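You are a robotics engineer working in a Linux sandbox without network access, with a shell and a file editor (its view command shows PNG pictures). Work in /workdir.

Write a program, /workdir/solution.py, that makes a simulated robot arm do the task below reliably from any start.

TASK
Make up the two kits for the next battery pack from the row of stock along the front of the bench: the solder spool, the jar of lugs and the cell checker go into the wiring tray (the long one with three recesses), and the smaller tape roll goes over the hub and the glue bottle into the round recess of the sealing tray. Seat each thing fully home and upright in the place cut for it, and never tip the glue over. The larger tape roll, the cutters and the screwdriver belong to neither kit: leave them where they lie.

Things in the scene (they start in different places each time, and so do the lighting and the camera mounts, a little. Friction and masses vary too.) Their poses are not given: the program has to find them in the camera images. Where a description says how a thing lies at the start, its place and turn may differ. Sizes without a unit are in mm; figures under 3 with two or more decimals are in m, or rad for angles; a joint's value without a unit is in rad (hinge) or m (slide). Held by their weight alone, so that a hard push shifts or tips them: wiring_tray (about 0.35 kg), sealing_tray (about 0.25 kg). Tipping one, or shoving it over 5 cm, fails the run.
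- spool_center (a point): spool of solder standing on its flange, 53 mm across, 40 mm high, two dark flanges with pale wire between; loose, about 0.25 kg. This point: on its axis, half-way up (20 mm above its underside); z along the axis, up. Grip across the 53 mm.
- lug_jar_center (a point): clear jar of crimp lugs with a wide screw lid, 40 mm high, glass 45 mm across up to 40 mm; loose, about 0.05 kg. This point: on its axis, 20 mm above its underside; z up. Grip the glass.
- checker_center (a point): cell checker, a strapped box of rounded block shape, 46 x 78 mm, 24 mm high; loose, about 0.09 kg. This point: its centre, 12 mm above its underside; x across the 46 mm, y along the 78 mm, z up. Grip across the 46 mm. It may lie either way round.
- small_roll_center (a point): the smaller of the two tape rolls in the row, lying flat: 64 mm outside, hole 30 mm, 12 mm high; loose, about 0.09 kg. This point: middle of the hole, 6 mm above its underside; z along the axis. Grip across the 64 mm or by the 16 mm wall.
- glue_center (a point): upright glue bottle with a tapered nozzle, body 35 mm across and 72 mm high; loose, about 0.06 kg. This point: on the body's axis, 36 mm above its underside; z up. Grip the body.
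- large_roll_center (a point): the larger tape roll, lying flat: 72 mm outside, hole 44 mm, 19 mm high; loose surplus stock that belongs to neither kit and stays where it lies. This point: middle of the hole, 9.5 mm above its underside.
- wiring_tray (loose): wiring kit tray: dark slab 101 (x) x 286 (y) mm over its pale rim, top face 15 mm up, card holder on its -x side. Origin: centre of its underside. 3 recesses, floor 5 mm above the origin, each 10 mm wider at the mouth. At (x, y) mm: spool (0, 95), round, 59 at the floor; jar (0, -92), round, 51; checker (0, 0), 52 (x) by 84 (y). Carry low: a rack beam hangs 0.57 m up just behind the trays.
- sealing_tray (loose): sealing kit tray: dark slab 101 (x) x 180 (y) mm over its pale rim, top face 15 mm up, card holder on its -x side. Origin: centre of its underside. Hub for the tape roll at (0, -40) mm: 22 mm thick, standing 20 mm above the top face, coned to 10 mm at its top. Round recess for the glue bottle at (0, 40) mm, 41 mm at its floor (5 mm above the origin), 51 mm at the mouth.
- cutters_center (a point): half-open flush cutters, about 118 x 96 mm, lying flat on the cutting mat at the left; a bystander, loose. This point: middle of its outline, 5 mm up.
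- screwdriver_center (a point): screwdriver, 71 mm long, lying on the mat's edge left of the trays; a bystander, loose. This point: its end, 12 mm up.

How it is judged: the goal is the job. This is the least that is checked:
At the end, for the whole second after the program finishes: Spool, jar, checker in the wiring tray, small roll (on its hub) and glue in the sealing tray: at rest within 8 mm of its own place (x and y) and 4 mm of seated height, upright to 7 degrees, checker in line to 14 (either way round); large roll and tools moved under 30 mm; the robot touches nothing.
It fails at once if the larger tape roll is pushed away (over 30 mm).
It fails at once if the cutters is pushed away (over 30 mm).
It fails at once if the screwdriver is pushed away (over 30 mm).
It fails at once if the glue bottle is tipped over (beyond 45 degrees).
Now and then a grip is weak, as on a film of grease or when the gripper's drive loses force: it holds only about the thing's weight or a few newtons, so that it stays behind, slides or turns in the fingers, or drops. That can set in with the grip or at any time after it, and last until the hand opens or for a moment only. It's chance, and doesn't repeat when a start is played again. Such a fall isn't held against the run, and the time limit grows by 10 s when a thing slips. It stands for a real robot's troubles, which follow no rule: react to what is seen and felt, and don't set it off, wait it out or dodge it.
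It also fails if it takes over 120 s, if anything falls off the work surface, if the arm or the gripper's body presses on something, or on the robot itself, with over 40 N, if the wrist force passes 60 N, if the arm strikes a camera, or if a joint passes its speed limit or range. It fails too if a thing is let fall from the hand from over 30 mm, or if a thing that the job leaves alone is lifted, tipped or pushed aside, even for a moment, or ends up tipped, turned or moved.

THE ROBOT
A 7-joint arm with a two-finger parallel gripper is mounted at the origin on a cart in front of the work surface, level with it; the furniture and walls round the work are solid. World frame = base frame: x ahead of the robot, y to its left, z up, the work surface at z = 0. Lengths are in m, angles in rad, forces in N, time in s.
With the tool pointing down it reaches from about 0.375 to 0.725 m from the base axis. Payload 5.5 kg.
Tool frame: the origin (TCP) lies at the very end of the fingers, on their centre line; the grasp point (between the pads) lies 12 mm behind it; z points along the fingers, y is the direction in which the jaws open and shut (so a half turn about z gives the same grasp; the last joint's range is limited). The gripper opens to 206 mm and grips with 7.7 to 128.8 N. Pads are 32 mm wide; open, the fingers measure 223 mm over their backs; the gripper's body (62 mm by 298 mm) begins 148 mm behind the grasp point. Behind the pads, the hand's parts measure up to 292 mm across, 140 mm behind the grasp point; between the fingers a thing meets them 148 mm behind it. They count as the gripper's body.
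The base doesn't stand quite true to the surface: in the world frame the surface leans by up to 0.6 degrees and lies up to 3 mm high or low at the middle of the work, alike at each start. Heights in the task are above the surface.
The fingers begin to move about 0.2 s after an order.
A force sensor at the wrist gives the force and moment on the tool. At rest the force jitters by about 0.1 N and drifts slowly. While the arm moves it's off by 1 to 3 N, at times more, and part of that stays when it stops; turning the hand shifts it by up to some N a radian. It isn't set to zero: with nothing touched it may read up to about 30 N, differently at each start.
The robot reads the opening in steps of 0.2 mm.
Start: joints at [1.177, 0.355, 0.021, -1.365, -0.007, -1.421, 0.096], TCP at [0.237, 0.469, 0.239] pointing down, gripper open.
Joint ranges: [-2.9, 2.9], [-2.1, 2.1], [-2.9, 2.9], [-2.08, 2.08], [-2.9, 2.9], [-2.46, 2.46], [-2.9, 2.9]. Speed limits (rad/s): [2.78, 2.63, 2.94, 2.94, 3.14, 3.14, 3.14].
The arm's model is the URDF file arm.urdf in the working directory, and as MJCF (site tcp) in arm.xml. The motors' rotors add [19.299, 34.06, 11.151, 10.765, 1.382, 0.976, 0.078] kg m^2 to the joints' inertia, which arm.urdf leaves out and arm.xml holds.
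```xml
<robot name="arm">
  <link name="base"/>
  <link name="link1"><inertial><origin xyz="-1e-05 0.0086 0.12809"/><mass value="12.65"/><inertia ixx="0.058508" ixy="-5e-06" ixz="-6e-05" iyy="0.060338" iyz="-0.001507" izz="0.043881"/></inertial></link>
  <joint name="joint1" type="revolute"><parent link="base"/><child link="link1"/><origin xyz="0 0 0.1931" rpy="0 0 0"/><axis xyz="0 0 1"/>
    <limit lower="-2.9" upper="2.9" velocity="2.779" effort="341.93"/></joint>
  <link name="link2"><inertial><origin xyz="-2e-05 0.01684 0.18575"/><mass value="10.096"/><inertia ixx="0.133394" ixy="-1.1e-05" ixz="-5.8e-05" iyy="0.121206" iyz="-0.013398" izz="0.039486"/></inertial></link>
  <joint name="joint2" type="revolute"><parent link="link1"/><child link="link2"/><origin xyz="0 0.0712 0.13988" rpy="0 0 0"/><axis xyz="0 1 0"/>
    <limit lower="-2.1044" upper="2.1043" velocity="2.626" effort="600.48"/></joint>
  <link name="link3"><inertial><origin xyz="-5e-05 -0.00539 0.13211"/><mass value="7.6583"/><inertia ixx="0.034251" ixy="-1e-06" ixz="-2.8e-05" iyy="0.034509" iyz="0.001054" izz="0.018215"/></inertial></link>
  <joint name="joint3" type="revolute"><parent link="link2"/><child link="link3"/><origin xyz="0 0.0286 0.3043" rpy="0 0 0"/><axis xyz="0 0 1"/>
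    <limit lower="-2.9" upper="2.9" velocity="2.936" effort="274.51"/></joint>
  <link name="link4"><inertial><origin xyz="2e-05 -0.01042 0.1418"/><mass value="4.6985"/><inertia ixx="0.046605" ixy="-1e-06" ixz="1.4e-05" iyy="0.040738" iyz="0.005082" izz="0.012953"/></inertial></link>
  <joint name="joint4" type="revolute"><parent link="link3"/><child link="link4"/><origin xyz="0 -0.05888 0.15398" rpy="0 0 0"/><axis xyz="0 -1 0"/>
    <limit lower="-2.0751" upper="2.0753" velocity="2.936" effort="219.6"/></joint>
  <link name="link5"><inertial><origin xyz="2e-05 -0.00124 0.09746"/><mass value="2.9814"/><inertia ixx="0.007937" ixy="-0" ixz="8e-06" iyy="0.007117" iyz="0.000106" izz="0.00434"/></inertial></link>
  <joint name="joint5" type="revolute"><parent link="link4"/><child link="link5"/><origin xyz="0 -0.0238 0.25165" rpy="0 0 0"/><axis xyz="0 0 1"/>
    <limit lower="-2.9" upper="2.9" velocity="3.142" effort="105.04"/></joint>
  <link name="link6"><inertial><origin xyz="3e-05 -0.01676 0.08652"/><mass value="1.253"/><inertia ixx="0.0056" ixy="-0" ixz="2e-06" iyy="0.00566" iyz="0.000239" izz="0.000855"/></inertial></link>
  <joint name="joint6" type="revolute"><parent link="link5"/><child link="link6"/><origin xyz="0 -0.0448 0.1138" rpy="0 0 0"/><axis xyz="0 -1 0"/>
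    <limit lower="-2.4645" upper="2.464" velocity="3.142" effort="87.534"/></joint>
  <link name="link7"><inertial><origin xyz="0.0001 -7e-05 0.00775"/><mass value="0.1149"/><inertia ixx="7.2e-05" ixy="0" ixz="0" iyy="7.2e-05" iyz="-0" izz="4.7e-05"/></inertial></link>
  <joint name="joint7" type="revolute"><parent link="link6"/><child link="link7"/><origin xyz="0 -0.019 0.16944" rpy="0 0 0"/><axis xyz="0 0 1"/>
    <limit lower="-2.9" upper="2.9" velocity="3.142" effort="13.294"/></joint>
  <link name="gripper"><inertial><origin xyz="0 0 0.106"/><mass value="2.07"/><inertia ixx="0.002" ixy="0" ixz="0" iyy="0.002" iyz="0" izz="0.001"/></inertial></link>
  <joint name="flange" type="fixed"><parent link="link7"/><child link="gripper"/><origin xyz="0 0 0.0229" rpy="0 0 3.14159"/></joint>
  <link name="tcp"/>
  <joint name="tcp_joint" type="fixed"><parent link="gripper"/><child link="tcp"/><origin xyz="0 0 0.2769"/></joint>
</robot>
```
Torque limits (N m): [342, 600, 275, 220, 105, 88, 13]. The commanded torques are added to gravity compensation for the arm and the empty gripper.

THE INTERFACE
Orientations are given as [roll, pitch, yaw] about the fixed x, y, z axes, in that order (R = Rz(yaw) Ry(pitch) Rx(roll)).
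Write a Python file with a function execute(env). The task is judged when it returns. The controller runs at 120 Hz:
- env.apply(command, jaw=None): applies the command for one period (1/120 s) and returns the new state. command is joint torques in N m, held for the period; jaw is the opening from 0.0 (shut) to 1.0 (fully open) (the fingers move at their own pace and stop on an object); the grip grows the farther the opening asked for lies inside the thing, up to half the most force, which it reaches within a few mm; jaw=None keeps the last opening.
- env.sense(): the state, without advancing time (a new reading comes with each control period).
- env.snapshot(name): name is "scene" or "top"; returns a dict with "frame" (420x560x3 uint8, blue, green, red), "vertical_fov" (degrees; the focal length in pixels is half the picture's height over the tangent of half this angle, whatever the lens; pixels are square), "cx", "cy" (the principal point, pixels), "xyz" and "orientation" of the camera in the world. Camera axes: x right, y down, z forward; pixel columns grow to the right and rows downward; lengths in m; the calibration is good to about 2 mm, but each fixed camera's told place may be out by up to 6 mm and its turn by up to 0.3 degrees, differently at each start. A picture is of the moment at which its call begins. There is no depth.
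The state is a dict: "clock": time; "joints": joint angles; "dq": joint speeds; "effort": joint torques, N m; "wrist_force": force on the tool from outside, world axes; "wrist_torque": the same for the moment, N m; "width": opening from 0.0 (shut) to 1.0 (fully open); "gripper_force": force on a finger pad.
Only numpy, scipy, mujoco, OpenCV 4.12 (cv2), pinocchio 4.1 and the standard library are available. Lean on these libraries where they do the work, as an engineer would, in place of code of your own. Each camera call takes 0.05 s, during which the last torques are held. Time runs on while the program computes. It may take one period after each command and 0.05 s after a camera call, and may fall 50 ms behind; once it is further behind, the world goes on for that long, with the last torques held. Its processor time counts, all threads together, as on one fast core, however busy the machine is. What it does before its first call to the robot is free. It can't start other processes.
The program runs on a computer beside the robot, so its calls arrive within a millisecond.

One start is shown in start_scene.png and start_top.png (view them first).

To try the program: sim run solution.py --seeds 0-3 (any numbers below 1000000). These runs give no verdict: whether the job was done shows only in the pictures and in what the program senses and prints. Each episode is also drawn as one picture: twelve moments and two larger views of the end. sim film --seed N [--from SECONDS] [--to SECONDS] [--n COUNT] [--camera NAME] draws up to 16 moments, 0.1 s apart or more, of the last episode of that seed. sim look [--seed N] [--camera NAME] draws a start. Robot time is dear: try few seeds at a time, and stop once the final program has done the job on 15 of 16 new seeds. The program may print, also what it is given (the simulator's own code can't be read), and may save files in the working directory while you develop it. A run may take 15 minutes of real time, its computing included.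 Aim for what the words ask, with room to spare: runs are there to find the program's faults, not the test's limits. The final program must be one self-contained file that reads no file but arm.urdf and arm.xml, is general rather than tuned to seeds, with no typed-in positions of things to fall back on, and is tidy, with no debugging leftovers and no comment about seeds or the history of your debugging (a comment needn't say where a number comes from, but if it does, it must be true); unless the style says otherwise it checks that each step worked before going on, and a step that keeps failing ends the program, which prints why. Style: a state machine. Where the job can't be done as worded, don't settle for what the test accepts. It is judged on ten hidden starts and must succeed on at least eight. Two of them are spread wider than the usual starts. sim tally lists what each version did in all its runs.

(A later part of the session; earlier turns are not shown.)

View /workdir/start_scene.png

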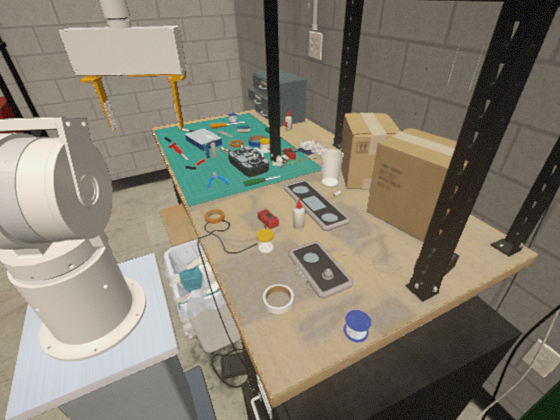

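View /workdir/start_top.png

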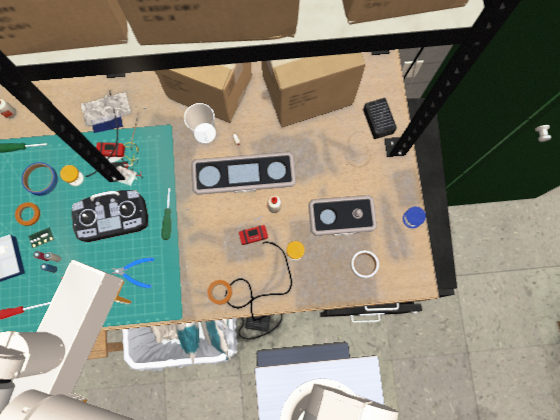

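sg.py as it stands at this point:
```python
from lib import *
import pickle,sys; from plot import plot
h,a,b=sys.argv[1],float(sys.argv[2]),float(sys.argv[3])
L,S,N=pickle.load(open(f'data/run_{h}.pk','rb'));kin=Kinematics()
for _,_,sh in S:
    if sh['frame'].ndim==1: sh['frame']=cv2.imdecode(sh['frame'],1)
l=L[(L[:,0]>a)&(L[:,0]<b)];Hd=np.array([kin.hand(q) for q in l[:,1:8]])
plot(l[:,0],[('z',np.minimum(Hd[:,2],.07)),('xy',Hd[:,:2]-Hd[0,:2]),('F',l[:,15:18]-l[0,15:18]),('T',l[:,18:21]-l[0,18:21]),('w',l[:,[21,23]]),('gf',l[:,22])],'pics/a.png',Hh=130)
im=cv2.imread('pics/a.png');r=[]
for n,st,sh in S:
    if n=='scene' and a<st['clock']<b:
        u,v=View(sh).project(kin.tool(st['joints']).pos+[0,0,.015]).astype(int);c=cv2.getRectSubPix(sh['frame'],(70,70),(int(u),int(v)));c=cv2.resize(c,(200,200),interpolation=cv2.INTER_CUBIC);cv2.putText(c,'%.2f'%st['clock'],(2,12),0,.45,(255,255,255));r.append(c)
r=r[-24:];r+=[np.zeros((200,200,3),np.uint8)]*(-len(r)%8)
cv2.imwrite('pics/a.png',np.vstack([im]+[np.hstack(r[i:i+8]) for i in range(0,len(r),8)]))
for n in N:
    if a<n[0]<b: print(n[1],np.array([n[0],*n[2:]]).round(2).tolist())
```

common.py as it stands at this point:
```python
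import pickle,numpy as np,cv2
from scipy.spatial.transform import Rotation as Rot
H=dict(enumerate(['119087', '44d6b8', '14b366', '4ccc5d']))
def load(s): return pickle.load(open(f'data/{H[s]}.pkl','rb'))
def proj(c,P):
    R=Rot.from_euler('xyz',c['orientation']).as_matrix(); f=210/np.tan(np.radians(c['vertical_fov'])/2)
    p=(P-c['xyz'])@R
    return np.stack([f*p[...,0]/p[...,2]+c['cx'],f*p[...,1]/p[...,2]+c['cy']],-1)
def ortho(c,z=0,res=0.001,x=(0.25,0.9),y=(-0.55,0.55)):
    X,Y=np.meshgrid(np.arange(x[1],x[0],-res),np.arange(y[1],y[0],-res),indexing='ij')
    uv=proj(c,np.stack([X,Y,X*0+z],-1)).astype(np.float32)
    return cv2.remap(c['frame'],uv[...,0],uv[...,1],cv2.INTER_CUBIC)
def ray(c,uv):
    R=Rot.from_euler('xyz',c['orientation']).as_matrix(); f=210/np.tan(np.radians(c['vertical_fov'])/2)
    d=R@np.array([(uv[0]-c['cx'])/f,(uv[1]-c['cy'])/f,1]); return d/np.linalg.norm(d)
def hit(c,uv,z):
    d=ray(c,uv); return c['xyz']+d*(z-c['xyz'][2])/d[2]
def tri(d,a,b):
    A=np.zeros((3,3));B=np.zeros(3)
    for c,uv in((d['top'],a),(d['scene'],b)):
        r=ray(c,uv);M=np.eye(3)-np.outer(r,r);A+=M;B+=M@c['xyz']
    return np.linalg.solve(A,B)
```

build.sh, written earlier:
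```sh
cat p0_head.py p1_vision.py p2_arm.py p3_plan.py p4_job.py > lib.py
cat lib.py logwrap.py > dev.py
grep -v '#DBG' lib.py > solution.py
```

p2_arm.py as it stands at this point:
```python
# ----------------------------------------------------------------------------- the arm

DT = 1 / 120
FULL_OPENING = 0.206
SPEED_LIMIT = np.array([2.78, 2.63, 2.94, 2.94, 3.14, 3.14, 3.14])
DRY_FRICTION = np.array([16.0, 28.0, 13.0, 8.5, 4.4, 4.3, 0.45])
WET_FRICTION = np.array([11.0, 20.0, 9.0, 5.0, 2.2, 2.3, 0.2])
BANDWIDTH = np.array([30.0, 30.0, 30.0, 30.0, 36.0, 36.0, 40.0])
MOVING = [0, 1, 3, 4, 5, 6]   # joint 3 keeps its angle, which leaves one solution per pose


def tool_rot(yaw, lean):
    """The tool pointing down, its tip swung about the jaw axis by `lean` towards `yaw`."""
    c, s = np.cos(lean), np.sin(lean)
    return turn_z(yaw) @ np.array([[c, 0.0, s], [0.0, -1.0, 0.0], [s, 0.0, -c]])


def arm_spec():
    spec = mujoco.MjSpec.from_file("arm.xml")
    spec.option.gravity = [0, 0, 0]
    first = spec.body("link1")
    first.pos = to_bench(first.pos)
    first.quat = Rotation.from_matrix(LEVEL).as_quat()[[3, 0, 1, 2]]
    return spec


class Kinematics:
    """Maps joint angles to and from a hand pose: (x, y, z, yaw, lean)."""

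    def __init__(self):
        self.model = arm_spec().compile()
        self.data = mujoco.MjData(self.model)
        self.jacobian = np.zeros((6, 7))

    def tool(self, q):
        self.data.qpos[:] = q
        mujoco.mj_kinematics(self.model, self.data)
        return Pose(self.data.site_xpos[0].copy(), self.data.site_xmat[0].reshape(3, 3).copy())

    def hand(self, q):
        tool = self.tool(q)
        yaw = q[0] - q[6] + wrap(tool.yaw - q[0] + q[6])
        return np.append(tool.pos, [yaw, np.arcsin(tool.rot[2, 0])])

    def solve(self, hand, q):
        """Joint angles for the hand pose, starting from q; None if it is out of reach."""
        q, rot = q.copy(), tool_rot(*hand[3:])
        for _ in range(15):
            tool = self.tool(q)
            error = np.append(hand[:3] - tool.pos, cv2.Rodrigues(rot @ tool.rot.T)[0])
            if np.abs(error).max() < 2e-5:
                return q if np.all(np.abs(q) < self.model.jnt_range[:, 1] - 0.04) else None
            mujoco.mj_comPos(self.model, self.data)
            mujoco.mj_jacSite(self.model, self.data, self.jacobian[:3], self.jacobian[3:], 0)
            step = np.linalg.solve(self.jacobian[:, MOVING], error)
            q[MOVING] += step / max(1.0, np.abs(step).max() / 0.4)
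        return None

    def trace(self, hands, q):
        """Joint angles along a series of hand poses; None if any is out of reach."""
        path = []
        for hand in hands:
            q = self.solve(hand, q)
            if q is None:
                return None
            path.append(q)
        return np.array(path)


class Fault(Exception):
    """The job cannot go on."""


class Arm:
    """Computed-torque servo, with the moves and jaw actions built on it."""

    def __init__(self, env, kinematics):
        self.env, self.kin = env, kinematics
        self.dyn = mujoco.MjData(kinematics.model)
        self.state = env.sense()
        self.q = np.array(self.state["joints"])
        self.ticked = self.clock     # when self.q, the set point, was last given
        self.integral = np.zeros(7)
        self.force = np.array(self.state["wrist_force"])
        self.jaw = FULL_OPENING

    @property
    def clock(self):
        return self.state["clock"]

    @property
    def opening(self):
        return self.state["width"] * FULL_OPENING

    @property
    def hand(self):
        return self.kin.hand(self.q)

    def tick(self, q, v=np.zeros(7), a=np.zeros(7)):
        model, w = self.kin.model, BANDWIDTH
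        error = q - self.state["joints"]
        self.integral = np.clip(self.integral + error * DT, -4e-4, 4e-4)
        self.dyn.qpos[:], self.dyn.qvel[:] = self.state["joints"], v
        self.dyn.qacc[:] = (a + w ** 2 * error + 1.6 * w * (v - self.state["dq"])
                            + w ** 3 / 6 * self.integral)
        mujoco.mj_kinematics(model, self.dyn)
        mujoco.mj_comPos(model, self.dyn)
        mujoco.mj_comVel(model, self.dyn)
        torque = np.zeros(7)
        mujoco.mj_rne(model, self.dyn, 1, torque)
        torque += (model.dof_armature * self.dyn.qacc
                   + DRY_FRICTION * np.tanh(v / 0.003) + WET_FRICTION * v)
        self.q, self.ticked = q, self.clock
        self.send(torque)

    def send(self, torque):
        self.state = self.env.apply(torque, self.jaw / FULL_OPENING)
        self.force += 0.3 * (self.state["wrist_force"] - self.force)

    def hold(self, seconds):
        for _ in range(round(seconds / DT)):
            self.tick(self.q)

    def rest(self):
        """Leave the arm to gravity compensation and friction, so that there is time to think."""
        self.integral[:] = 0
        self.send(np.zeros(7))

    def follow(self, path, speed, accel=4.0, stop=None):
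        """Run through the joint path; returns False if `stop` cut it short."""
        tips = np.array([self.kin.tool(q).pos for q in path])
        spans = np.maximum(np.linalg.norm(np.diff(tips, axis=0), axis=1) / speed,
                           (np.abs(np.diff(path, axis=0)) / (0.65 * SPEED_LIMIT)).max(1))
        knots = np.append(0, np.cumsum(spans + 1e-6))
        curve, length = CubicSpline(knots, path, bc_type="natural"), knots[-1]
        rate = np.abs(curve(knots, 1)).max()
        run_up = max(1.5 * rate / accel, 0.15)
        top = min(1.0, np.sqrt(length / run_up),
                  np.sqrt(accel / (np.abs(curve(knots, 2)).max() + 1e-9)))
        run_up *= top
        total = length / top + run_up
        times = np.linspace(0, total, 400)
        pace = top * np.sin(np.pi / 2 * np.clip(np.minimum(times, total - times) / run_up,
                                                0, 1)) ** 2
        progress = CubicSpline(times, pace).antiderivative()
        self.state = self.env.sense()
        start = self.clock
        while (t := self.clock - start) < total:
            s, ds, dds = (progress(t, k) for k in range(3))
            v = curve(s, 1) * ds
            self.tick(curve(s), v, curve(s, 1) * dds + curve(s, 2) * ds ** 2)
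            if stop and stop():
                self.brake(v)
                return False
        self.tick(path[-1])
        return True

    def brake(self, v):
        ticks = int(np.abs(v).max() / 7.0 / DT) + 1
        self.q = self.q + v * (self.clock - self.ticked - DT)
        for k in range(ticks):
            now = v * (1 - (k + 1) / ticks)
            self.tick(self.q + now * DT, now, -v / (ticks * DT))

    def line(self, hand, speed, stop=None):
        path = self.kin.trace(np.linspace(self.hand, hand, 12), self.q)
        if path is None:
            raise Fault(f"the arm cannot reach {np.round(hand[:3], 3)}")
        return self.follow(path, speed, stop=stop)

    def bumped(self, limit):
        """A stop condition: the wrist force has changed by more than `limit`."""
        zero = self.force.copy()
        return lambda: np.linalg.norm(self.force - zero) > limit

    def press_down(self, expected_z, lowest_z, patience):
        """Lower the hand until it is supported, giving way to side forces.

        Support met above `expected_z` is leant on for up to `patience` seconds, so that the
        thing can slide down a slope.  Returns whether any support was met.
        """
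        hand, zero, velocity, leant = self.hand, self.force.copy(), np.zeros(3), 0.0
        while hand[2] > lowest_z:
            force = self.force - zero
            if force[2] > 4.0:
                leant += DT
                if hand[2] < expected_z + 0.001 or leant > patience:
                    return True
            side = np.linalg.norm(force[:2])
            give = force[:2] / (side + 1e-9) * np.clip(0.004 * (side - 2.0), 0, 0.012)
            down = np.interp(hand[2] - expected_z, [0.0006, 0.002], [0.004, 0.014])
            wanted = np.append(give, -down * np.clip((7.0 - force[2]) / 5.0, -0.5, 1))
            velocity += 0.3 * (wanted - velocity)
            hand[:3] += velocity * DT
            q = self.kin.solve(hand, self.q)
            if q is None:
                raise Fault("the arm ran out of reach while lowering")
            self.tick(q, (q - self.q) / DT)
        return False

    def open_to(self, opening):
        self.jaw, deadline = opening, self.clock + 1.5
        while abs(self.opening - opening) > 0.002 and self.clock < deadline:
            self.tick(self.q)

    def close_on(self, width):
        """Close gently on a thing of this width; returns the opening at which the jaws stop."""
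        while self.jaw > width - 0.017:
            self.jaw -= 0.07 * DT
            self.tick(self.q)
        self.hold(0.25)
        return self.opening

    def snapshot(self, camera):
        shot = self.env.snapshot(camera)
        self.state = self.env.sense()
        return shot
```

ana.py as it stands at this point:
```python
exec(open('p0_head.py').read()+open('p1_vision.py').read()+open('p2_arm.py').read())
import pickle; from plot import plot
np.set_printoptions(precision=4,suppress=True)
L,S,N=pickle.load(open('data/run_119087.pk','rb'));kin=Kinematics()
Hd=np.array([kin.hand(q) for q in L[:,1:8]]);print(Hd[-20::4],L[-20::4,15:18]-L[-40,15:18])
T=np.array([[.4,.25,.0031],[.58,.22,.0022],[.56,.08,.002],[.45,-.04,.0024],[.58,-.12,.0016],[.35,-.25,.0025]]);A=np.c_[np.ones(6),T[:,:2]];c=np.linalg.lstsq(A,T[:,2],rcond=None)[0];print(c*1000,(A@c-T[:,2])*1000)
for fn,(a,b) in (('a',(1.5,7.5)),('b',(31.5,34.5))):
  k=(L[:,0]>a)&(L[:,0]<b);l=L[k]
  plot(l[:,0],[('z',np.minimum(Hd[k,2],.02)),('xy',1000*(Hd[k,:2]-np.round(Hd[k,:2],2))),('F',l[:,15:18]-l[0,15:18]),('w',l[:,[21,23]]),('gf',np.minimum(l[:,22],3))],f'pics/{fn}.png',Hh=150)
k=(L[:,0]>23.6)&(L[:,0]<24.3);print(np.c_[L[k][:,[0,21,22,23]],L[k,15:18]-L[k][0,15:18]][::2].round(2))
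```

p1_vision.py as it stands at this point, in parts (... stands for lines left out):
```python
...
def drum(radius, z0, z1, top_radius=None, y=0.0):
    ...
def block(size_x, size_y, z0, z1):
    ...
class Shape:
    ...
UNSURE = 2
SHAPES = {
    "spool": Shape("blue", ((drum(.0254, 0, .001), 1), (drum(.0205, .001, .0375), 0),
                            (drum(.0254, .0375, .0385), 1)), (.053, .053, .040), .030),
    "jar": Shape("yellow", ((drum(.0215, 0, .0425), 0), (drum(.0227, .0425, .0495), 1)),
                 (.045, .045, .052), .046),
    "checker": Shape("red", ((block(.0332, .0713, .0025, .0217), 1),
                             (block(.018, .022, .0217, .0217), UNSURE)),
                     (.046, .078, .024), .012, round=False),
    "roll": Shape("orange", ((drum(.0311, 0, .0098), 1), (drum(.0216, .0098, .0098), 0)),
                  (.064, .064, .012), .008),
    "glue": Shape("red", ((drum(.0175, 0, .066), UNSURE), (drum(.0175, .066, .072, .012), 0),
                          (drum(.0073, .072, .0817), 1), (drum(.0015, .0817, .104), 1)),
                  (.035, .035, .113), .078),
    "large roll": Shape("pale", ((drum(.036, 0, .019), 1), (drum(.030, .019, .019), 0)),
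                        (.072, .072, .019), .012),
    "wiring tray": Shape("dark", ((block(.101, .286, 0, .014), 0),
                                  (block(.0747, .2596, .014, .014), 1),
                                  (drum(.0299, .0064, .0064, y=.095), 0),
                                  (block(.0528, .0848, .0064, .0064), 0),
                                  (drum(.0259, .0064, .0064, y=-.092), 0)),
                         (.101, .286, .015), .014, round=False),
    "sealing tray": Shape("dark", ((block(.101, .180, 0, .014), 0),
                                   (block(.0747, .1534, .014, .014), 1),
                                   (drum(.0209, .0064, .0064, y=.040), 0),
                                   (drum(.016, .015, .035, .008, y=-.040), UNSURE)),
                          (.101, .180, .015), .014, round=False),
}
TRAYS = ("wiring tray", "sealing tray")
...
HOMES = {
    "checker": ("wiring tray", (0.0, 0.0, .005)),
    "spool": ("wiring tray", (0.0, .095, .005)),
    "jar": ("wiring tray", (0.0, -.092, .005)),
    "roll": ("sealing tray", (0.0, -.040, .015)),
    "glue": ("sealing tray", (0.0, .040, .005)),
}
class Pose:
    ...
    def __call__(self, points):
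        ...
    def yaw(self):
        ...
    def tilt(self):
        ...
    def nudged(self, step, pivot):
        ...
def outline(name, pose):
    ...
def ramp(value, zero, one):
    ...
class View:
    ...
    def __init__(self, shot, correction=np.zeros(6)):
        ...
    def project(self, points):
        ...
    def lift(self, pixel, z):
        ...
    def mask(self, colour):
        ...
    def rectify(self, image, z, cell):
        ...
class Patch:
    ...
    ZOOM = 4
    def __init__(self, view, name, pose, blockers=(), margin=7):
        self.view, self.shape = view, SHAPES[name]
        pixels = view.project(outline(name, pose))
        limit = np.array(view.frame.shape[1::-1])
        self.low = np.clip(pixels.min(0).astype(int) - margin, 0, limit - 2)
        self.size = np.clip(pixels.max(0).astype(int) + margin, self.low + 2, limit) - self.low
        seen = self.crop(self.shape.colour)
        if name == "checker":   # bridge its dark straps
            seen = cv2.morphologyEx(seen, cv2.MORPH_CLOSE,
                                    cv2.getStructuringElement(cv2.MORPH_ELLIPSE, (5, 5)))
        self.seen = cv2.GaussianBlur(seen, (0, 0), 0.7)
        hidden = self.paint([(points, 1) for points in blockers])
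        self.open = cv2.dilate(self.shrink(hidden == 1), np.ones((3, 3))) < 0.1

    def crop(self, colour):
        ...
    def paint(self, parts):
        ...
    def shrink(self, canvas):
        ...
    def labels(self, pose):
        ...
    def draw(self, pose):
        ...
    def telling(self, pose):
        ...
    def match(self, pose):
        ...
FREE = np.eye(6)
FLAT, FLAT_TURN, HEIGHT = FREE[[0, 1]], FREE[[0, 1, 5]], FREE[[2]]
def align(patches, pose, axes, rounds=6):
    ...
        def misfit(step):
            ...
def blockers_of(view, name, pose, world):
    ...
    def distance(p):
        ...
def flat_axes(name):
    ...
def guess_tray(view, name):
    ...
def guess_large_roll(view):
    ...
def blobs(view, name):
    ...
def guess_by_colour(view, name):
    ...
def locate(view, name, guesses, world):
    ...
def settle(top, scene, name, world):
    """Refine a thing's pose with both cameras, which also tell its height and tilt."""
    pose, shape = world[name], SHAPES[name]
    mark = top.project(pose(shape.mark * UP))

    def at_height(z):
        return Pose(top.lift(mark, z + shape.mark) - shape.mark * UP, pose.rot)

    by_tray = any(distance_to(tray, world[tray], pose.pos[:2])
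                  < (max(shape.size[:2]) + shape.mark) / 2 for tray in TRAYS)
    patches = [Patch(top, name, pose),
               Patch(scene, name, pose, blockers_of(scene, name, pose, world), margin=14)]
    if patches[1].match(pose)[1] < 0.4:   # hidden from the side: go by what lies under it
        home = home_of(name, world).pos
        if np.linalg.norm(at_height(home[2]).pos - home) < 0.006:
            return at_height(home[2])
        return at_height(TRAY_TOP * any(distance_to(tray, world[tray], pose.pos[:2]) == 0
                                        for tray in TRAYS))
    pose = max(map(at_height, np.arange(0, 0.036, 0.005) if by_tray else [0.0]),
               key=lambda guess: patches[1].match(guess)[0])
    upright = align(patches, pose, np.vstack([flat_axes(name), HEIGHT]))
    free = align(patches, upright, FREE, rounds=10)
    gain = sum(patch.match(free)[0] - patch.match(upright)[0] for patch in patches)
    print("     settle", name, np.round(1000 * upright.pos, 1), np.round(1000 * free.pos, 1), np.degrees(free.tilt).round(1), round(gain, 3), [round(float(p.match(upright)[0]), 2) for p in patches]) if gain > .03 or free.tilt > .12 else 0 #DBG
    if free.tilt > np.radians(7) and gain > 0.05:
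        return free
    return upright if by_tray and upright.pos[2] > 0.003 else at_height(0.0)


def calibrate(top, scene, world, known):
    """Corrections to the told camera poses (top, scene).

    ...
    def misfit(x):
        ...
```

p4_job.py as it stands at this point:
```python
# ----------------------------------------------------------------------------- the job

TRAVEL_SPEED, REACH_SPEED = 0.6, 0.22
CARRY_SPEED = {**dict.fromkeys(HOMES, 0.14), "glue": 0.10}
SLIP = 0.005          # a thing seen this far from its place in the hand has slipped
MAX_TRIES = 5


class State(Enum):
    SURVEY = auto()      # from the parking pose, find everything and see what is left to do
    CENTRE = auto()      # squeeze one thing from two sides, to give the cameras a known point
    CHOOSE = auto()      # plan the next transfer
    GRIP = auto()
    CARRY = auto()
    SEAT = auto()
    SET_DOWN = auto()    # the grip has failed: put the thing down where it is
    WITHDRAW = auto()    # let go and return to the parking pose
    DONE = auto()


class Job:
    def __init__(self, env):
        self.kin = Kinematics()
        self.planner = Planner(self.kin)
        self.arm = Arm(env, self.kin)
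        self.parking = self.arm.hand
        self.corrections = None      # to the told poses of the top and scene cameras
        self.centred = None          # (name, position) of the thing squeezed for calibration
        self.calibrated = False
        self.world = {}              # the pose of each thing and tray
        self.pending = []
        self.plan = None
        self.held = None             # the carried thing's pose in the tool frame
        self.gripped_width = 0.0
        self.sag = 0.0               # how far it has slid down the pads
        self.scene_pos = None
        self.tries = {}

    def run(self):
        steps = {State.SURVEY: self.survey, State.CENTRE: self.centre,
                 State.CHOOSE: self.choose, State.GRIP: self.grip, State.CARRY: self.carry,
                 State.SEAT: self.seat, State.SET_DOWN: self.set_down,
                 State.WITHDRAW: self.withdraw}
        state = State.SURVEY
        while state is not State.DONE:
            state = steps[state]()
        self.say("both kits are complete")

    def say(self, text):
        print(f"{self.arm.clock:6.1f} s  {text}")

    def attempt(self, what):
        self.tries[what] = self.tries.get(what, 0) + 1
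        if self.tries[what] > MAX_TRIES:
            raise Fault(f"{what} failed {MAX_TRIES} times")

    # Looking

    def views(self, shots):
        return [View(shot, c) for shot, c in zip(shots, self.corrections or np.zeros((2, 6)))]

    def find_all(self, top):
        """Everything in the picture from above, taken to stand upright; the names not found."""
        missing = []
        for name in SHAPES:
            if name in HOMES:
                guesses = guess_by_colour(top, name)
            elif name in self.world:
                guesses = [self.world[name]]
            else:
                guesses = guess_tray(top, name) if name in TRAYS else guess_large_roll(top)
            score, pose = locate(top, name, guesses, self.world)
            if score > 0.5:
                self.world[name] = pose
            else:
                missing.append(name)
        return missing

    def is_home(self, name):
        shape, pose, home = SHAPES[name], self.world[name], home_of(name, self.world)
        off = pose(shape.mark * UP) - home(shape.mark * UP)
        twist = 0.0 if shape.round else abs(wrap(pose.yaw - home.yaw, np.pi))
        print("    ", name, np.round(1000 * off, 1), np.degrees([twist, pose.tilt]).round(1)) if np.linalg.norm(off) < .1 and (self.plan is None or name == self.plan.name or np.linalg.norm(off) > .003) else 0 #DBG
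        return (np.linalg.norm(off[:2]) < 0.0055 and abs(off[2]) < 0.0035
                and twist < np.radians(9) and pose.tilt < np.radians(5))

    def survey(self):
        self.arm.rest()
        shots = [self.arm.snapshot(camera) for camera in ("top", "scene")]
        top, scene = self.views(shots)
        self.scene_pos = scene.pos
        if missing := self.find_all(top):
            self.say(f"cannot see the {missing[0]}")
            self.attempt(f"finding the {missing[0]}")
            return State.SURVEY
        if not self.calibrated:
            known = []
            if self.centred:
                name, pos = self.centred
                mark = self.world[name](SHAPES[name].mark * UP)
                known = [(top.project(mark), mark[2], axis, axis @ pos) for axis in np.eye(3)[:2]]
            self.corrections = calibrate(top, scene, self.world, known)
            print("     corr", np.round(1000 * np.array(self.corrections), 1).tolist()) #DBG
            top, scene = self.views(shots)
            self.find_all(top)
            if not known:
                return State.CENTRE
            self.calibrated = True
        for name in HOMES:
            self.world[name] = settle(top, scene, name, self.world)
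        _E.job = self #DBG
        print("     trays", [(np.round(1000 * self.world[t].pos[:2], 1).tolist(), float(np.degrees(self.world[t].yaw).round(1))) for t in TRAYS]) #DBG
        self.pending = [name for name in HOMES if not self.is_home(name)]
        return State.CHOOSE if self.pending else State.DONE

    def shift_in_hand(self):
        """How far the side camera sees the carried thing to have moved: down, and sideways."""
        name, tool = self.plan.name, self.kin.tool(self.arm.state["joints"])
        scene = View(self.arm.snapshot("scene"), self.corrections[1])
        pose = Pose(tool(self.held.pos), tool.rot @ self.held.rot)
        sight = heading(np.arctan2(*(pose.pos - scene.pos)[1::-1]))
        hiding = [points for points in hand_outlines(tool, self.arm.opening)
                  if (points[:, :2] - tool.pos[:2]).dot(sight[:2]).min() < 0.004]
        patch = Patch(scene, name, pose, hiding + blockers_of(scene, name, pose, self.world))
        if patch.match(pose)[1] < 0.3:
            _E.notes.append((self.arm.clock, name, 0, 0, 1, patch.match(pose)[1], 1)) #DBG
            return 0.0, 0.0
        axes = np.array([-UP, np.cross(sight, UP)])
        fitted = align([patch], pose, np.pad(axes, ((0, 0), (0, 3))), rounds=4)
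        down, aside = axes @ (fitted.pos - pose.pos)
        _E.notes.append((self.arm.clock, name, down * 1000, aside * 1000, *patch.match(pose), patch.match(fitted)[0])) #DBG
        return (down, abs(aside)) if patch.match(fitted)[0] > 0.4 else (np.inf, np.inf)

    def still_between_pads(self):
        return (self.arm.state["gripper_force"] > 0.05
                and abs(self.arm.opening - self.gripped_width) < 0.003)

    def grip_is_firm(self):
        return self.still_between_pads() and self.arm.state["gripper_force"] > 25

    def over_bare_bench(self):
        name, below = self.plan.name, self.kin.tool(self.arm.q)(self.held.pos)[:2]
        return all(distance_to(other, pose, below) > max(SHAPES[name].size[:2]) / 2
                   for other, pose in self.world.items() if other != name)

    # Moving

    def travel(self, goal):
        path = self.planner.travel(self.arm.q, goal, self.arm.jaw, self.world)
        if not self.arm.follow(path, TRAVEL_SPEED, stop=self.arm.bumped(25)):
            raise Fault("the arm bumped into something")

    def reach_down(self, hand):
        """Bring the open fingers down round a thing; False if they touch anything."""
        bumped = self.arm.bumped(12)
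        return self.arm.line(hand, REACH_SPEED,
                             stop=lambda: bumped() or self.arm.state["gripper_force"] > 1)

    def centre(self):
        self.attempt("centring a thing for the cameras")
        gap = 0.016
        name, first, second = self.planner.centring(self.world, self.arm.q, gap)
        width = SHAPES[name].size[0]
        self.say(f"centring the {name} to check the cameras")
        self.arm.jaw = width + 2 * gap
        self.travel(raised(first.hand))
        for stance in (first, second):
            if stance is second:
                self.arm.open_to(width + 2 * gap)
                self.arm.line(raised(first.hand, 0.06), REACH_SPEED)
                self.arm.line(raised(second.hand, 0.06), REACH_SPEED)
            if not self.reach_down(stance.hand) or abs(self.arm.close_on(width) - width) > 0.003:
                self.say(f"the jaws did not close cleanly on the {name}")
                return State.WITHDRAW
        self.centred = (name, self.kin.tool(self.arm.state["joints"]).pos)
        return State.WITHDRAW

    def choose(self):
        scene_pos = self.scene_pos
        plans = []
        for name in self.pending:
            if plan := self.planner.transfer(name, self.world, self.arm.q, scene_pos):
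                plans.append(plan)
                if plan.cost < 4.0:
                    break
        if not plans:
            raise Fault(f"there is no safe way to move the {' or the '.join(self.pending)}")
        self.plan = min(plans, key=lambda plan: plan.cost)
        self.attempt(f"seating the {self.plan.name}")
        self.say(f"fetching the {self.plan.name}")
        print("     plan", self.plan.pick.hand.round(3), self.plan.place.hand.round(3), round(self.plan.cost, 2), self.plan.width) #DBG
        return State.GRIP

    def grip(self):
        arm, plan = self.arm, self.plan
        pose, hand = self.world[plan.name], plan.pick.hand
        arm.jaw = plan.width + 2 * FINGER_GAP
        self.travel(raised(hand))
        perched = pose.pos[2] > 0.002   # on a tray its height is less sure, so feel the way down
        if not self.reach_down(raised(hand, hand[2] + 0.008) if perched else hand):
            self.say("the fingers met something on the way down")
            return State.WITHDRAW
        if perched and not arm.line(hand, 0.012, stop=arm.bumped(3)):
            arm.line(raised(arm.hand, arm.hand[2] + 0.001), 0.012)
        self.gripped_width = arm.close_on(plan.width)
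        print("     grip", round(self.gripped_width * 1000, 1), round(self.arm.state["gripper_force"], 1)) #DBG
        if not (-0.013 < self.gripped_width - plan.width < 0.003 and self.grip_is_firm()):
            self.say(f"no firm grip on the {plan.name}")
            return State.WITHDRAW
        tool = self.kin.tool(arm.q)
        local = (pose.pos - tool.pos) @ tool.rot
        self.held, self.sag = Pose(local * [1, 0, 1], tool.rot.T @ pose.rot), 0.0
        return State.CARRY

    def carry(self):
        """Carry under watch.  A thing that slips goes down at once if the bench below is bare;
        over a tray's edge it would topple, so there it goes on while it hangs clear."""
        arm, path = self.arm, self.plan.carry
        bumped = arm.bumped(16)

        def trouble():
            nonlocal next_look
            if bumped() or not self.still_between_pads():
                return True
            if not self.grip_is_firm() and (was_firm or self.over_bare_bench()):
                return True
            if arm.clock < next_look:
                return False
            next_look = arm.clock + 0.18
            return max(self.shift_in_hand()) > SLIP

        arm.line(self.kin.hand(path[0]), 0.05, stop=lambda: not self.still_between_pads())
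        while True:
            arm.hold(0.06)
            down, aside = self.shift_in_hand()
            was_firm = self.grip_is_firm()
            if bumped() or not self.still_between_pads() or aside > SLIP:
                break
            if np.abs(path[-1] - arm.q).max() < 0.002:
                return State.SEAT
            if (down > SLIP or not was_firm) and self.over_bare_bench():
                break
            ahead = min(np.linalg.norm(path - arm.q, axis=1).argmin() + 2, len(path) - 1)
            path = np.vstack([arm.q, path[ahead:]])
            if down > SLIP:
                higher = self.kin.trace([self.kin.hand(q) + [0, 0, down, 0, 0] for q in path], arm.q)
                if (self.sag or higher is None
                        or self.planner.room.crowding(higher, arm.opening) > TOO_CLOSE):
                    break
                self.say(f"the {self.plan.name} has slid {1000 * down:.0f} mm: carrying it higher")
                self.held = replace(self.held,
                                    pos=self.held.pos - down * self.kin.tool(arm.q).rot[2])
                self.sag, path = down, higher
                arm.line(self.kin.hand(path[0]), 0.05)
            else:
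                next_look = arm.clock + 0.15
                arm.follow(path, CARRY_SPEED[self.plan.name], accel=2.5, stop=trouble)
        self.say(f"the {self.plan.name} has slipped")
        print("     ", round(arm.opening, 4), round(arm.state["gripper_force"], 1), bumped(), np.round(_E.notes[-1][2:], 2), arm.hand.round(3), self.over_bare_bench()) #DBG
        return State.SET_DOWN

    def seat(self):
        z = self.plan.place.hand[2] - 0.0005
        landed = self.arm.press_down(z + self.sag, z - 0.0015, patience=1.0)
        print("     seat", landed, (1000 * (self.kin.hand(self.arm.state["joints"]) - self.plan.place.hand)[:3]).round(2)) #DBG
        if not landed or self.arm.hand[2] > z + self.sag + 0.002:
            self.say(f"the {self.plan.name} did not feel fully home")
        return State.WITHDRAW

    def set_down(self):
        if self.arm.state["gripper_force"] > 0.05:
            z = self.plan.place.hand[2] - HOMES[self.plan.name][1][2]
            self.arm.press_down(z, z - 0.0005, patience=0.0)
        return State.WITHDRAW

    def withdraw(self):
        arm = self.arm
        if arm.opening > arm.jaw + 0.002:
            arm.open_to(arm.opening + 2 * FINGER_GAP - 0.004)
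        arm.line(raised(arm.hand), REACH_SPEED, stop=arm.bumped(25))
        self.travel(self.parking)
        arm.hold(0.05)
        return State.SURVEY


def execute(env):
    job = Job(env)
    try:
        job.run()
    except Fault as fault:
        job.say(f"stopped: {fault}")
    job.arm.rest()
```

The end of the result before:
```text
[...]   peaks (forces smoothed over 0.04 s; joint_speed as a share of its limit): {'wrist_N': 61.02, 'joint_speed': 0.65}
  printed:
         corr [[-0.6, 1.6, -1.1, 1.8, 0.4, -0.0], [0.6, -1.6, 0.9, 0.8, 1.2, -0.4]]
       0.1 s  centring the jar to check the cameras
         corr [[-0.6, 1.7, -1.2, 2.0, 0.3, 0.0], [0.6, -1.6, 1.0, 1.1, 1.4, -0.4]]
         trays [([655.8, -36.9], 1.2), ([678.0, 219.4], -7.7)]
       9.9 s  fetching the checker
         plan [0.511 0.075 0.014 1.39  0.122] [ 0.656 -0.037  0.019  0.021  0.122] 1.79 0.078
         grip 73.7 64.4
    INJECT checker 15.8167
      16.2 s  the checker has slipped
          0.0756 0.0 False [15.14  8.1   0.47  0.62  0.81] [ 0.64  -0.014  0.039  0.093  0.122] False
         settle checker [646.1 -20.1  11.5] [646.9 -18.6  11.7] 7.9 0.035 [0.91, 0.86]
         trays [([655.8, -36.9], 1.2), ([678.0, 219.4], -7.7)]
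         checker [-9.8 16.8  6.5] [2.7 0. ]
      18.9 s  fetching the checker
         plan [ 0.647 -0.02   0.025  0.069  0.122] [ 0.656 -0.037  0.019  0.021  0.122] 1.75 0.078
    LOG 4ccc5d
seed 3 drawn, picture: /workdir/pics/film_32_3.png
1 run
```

```bash
cd /workdir; python3 sg.py 4ccc5d 15.5 23; sim film --seed 3 --from 20.5 --to 22.9 --n 4
```

View /workdir/pics/a.png

```text
checker [15.6, -0.45, 1.86, 0.88, 0.65, 0.89]
checker [15.78, -0.57, 2.26, 0.85, 0.58, 0.88]
checker [15.97, -0.96, 1.0, 0.86, 0.52, 0.88]
checker [16.2, 15.14, 8.1, 0.47, 0.62, 0.81]
picture: /workdir/pics/part_0_3.png
```

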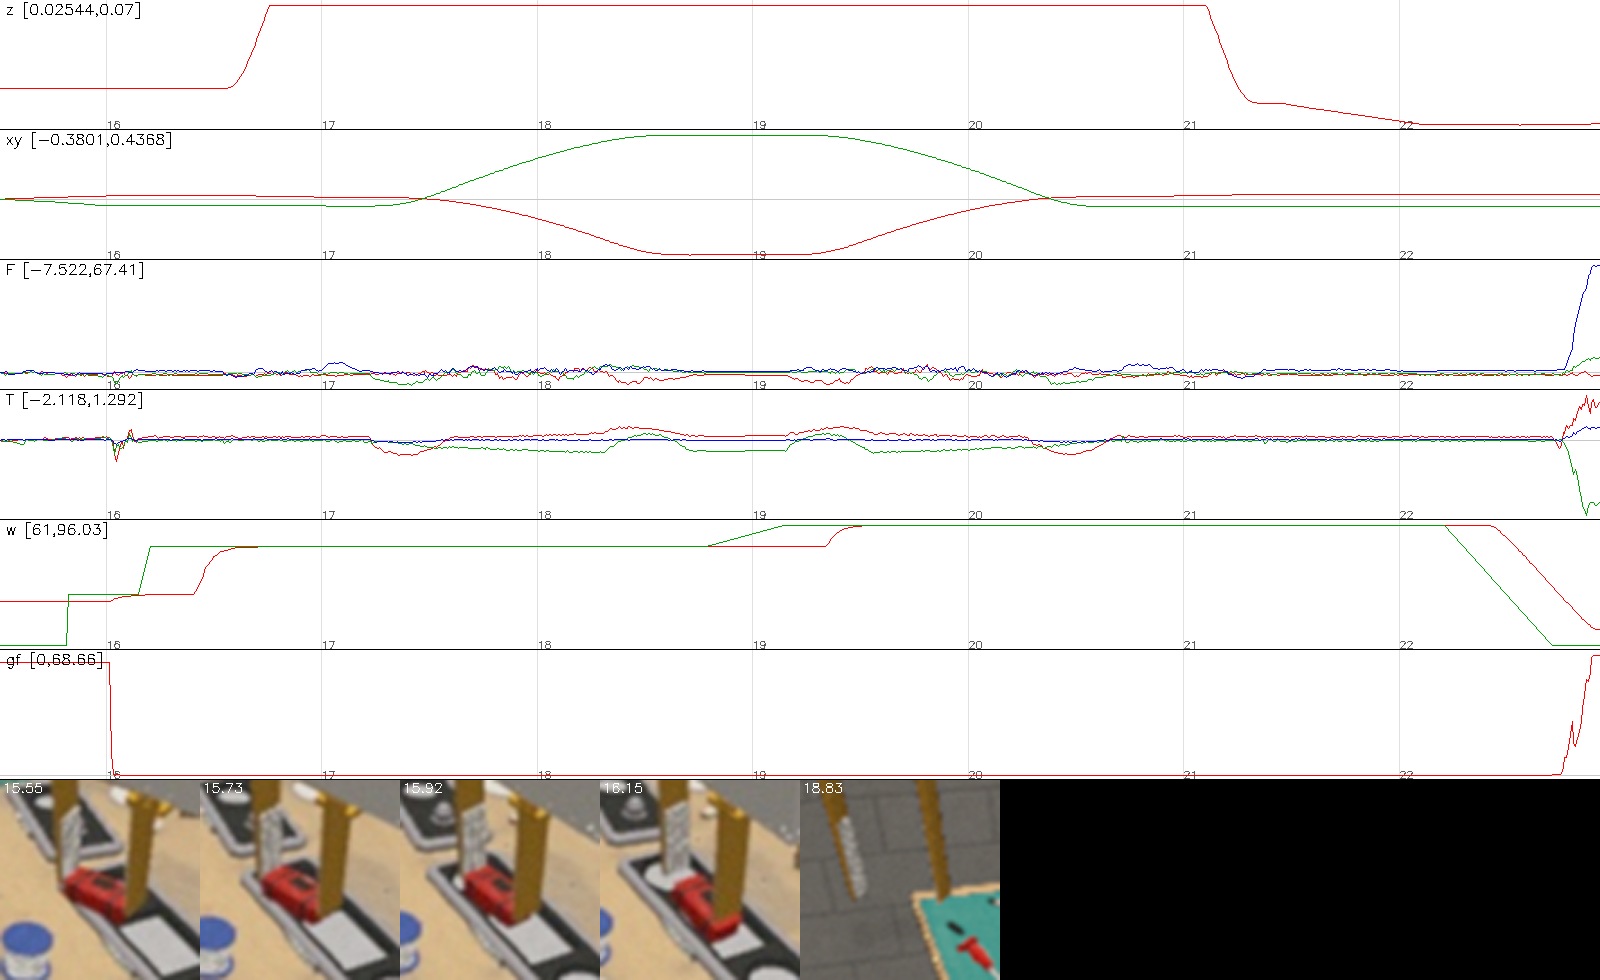

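```bash
cd /workdir; cat > ed.py <<'E'
def sub(fn,pairs):
    s=open(fn).read()
    for a,b in pairs:
        assert a in s,(fn,a); s=s.replace(a,b)
    open(fn,'w').write(s)
def between(fn,a,b,new):
    s=open(fn).read();i=s.index(a);j=s.index(b,i) if b else len(s);open(fn,'w').write(s[:i]+new+s[j:])
E
python3 - <<'E'
from ed import *
between('p2_arm.py','    def close_on','    def snapshot','''    def close_on(self, width, speed=0.07):
        """Close on a thing of this width; returns the opening at which the jaws stop.

        The hand gives way upwards, as the pads may wedge a tilted thing against its support.
        """
        hand, zero, rise = self.hand, self.force[2], 0.0
        for _ in range(round(((self.jaw - width + 0.017) / speed + 0.25) / DT)):
            self.jaw = max(self.jaw - speed * DT, width - 0.017)
            rise += 0.4 * (np.clip(0.002 * (self.force[2] - zero - 8.0), 0, 0.05) - rise)
            hand[2] += rise * DT
            self.creep(hand)
        return self.opening

''')
sub('p2_arm.py',[("""            q = self.kin.solve(hand, self.q)
            if q is None:
                raise Fault("the arm ran out of reach while lowering")
            self.tick(q, (q - self.q) / DT)
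""","""            self.creep(hand)
"""),("    def press_down(","""    def creep(self, hand):
        q = self.kin.solve(hand, self.q)
        if q is None:
            raise Fault(f"the arm cannot reach {np.round(hand[:3], 3)}")
        self.tick(q, (q - self.q) / DT)

    def press_down("""),("< 2e-5:","< 2e-6:")])
sub('p1_vision.py',[("""    if free.tilt > np.radians(7) and gain > 0.05:
        return free
    return upright if by_tray and upright.pos[2] > 0.003 else at_height(0.0)
""","""    if free.tilt > np.radians(7) and gain > 0.05:
        return free
    if not by_tray or upright.pos[2] < 0.002:
        return at_height(0.0)
    rests_flat = (abs(upright.pos[2] - TRAY_TOP) < 0.002
                  or np.linalg.norm(upright.pos - home_of(name, world).pos) < 0.006)
    return upright if rests_flat else free
"""),("""        self.seen = cv2""","""        elif name in TRAYS:     # even out glare on the slab
            seen = seen / np.maximum(cv2.dilate(seen, np.ones((9, 9))), 0.4)
        self.seen = cv2""")])
sub('p4_job.py',[("arm.close_on(plan.width)","arm.close_on(plan.width, 0.02 if perched else 0.07)"),
("""        tool = self.kin.tool(arm.q)
        local = (pose.pos - tool.pos) @ tool.rot
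        self.held, self.sag = Pose(local * [1, 0, 1], tool.rot.T @ pose.rot), 0.0
""","""        tool, home = self.kin.tool(plan.place.q), home_of(plan.name, self.world)
        self.held, self.sag = Pose((home.pos - tool.pos) @ tool.rot, tool.rot.T @ home.rot), 0.0
""")])
E
sh build.sh; python3 - <<'E'
from lib import *
import common
for s in (0,6,13,15,20,21):
    top=View(common.load(s)['top'])
    print(s,[[(round(float(r[0]),2),r[1].pos.round(4)[:2].tolist()) for r in [locate(top,n,[x],{}) for x in guess_tray(top,n)]] for n in TRAYS])
E
(cat dev.py; echo "INJ={'checker':.05,'spool':.085,'jar':.05,'roll':.05,'glue':.075}"; cat inject.py) > inj.py; sim run inj.py --seeds 3
```

```text
0 [[(0.92, [0.6772, 0.164]), (0.82, [0.6773, 0.1648])], [(0.95, [0.6808, -0.0831]), (0.85, [0.6808, -0.0831])]]
6 [[(0.92, [0.6712, 0.0982]), (0.82, [0.6713, 0.099])], [(0.95, [0.5926, -0.1556]), (0.85, [0.5925, -0.1555])]]
13 [[(0.92, [0.6224, -0.0619]), (0.81, [0.6225, -0.0612])], [(0.95, [0.688, 0.2091]), (0.85, [0.6879, 0.2091])]]
15 [[(0.93, [0.6559, 0.1748]), (0.82, [0.656, 0.1756])], [(0.96, [0.5779, -0.1128]), (0.86, [0.5779, -0.1128])]]
20 [[(0.86, [0.5768, -0.1032]), (0.79, [0.5768, -0.1024])], [(0.91, [0.6279, 0.1906]), (0.81, [0.6278, 0.1903])]]
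21 [[(0.87, [0.6764, 0.14]), (0.78, [0.6765, 0.1408])], [(0.95, [0.6294, -0.116]), (0.85, [0.6294, -0.1161])]]
seed 3: ran (82.83 s, 3.56 s of it while the program computed)
  peaks (forces smoothed over 0.04 s; joint_speed as a share of its limit): {'wrist_N': 20.03, 'joint_speed': 0.65}
  printed:
         corr [[-0.6, 1.6, -1.1, 1.8, 0.4, -0.0], [0.6, -1.6, 0.8, 0.9, 1.2, -0.3]]
       0.1 s  centring the jar to check the cameras
         corr [[-0.6, 1.7, -1.0, 2.0, 0.4, -0.0], [0.7, -1.5, 1.0, 1.0, 1.4, -0.4]]
         trays [([655.7, -36.9], 1.2), ([678.0, 219.3], -7.7)]
       9.9 s  fetching the checker
         plan [0.511 0.075 0.014 1.392 0.122] [ 0.656 -0.037  0.019  0.021  0.122] 1.79 0.078
         grip 73.7 64.4
    INJECT checker 15.7667
      16.1 s  the checker has slipped
          0.0756 0.0 False [15.46  7.98  0.46  0.62  0.81] [ 0.64  -0.014  0.039  0.093  0.122] False
         settle checker [646.4 -20.   10.9] [646.6 -18.8  11.4] 7.4 0.045 [0.9, 0.85]
         trays [([655.8, -37.0], 1.2), ([678.0, 219.3], -7.7)]
         checker [-9.6 16.7  6.3] [4.7 7.4]
      18.8 s  fetching the checker
         plan [ 0.647 -0.019  0.025  0.104  0.167] [ 0.656 -0.037  0.019  0.021  0.122] 2.94 0.078
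         grip 61.6 11.6
      24.1 s  no firm grip on the checker
         settle checker [646.4 -24.5  10.4] [646.9 -23.   10.7] 7.2 0.044 [0.9, 0.85]
         trays [([655.8, -36.9], 1.2), ([678.0, 219.3], -7.7)]
         checker [-9.3 12.5  5.6] [4.4 7.2]
      26.5 s  fetching the checker
         plan [ 0.647 -0.023  0.025  0.098  0.171] [ 0.656 -0.037  0.019  0.021  0.122] 2.9 0.078
         grip 72.5 63.7
         seat True [0.06 0.01 5.43]
      35.3 s  the checker did not feel fully home
         trays [([655.7, -36.8], 1.2), ([678.0, 219.3], -7.7)]
         checker [-0.1 -0.2  2.6] [0.1 0. ]
      38.1 s  fetching the spool
         plan [ 0.515 -0.008  0.016  0.698  0.122] [0.655 0.059 0.021 0.698 0.122] 1.17 0.053
         grip 52.3 64.4
    INJECT spool 42.7333
      43.1 s  the spool has slid 9 mm: carrying it higher
      43.6 s  the spool has slipped
          0.0542 0.0 False [10.46 -4.09  0.23  0.78  0.37] [0.602 0.061 0.05  0.698 0.122] False
         settle spool [594.4  55.9   8.4] [606.1  55.5  13.2] 32.0 0.408 [0.83, 0.57]
         trays [([655.9, -36.9], 1.0), ([678.0, 219.3], -7.7)]
         spool [-64.   -2.5   3.7] [ 0. 32.]
      46.1 s  fetching the jar
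         plan [ 0.388  0.174  0.016  1.396 -0.122] [ 0.659 -0.13   0.021  2.443 -0.122] 1.81 0.045
         grip 44.3 64.4
    INJECT jar 52.65
      53.0 s  the jar has slipped
          0.0462 0.0 False [0.   0.   1.   0.07 1.  ] [ 0.649 -0.121  0.058  2.441 -0.122] False
         settle spool [594.   55.7   9.3] [606.2  55.6  13.3] 31.8 0.4 [0.84, 0.57]
         trays [([656.0, -36.9], 0.9), ([678.0, 219.3], -7.6)]
         spool [-64.   -2.4   3.8] [ 0.  31.8]
         jar [-1.3  1.   0.6] [0. 0.]
      56.2 s  fetching the roll
         plan [0.503 0.179 0.005 1.047 0.209] [0.673 0.18  0.02  0.698 0.209] 0.84 0.064
         grip 61.4 64.4
    INJECT roll 61.0917
         seat True [ 0.09 -0.09 -0.88]
         settle spool [594.3  55.8   8.8] [606.1  55.3  13.2] 31.3 0.401 [0.84, 0.57]
         trays [([656.0, -36.9], 0.9), ([678.0, 219.4], -7.7)]
         spool [-63.9  -2.6   3.9] [ 0.  31.3]
         roll [ 0.7 -0.2 -0.1] [0. 0.]
      67.0 s  fetching the glue
         plan [ 0.433 -0.178  0.019  0.698  0.297] [0.689 0.264 0.024 0.698 0.297] 1.39 0.035
         grip 34.1 64.4
    INJECT glue 77.4417
      77.9 s  the glue has slipped
          0.0361 0.0 False [0.   0.   1.   0.27 1.  ] [0.642 0.265 0.044 0.698 0.297] False
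      80.2 s  cannot see the glue
      80.3 s  cannot see the glue
      80.5 s  cannot see the glue
      80.7 s  cannot see the glue
      80.8 s  cannot see the glue
      81.0 s  cannot see the glue
      81.0 s  stopped: finding the glue failed 5 times
    LOG 4ccc5d
seed 3 drawn, picture: /workdir/pics/film_33_3.png
1 run
```

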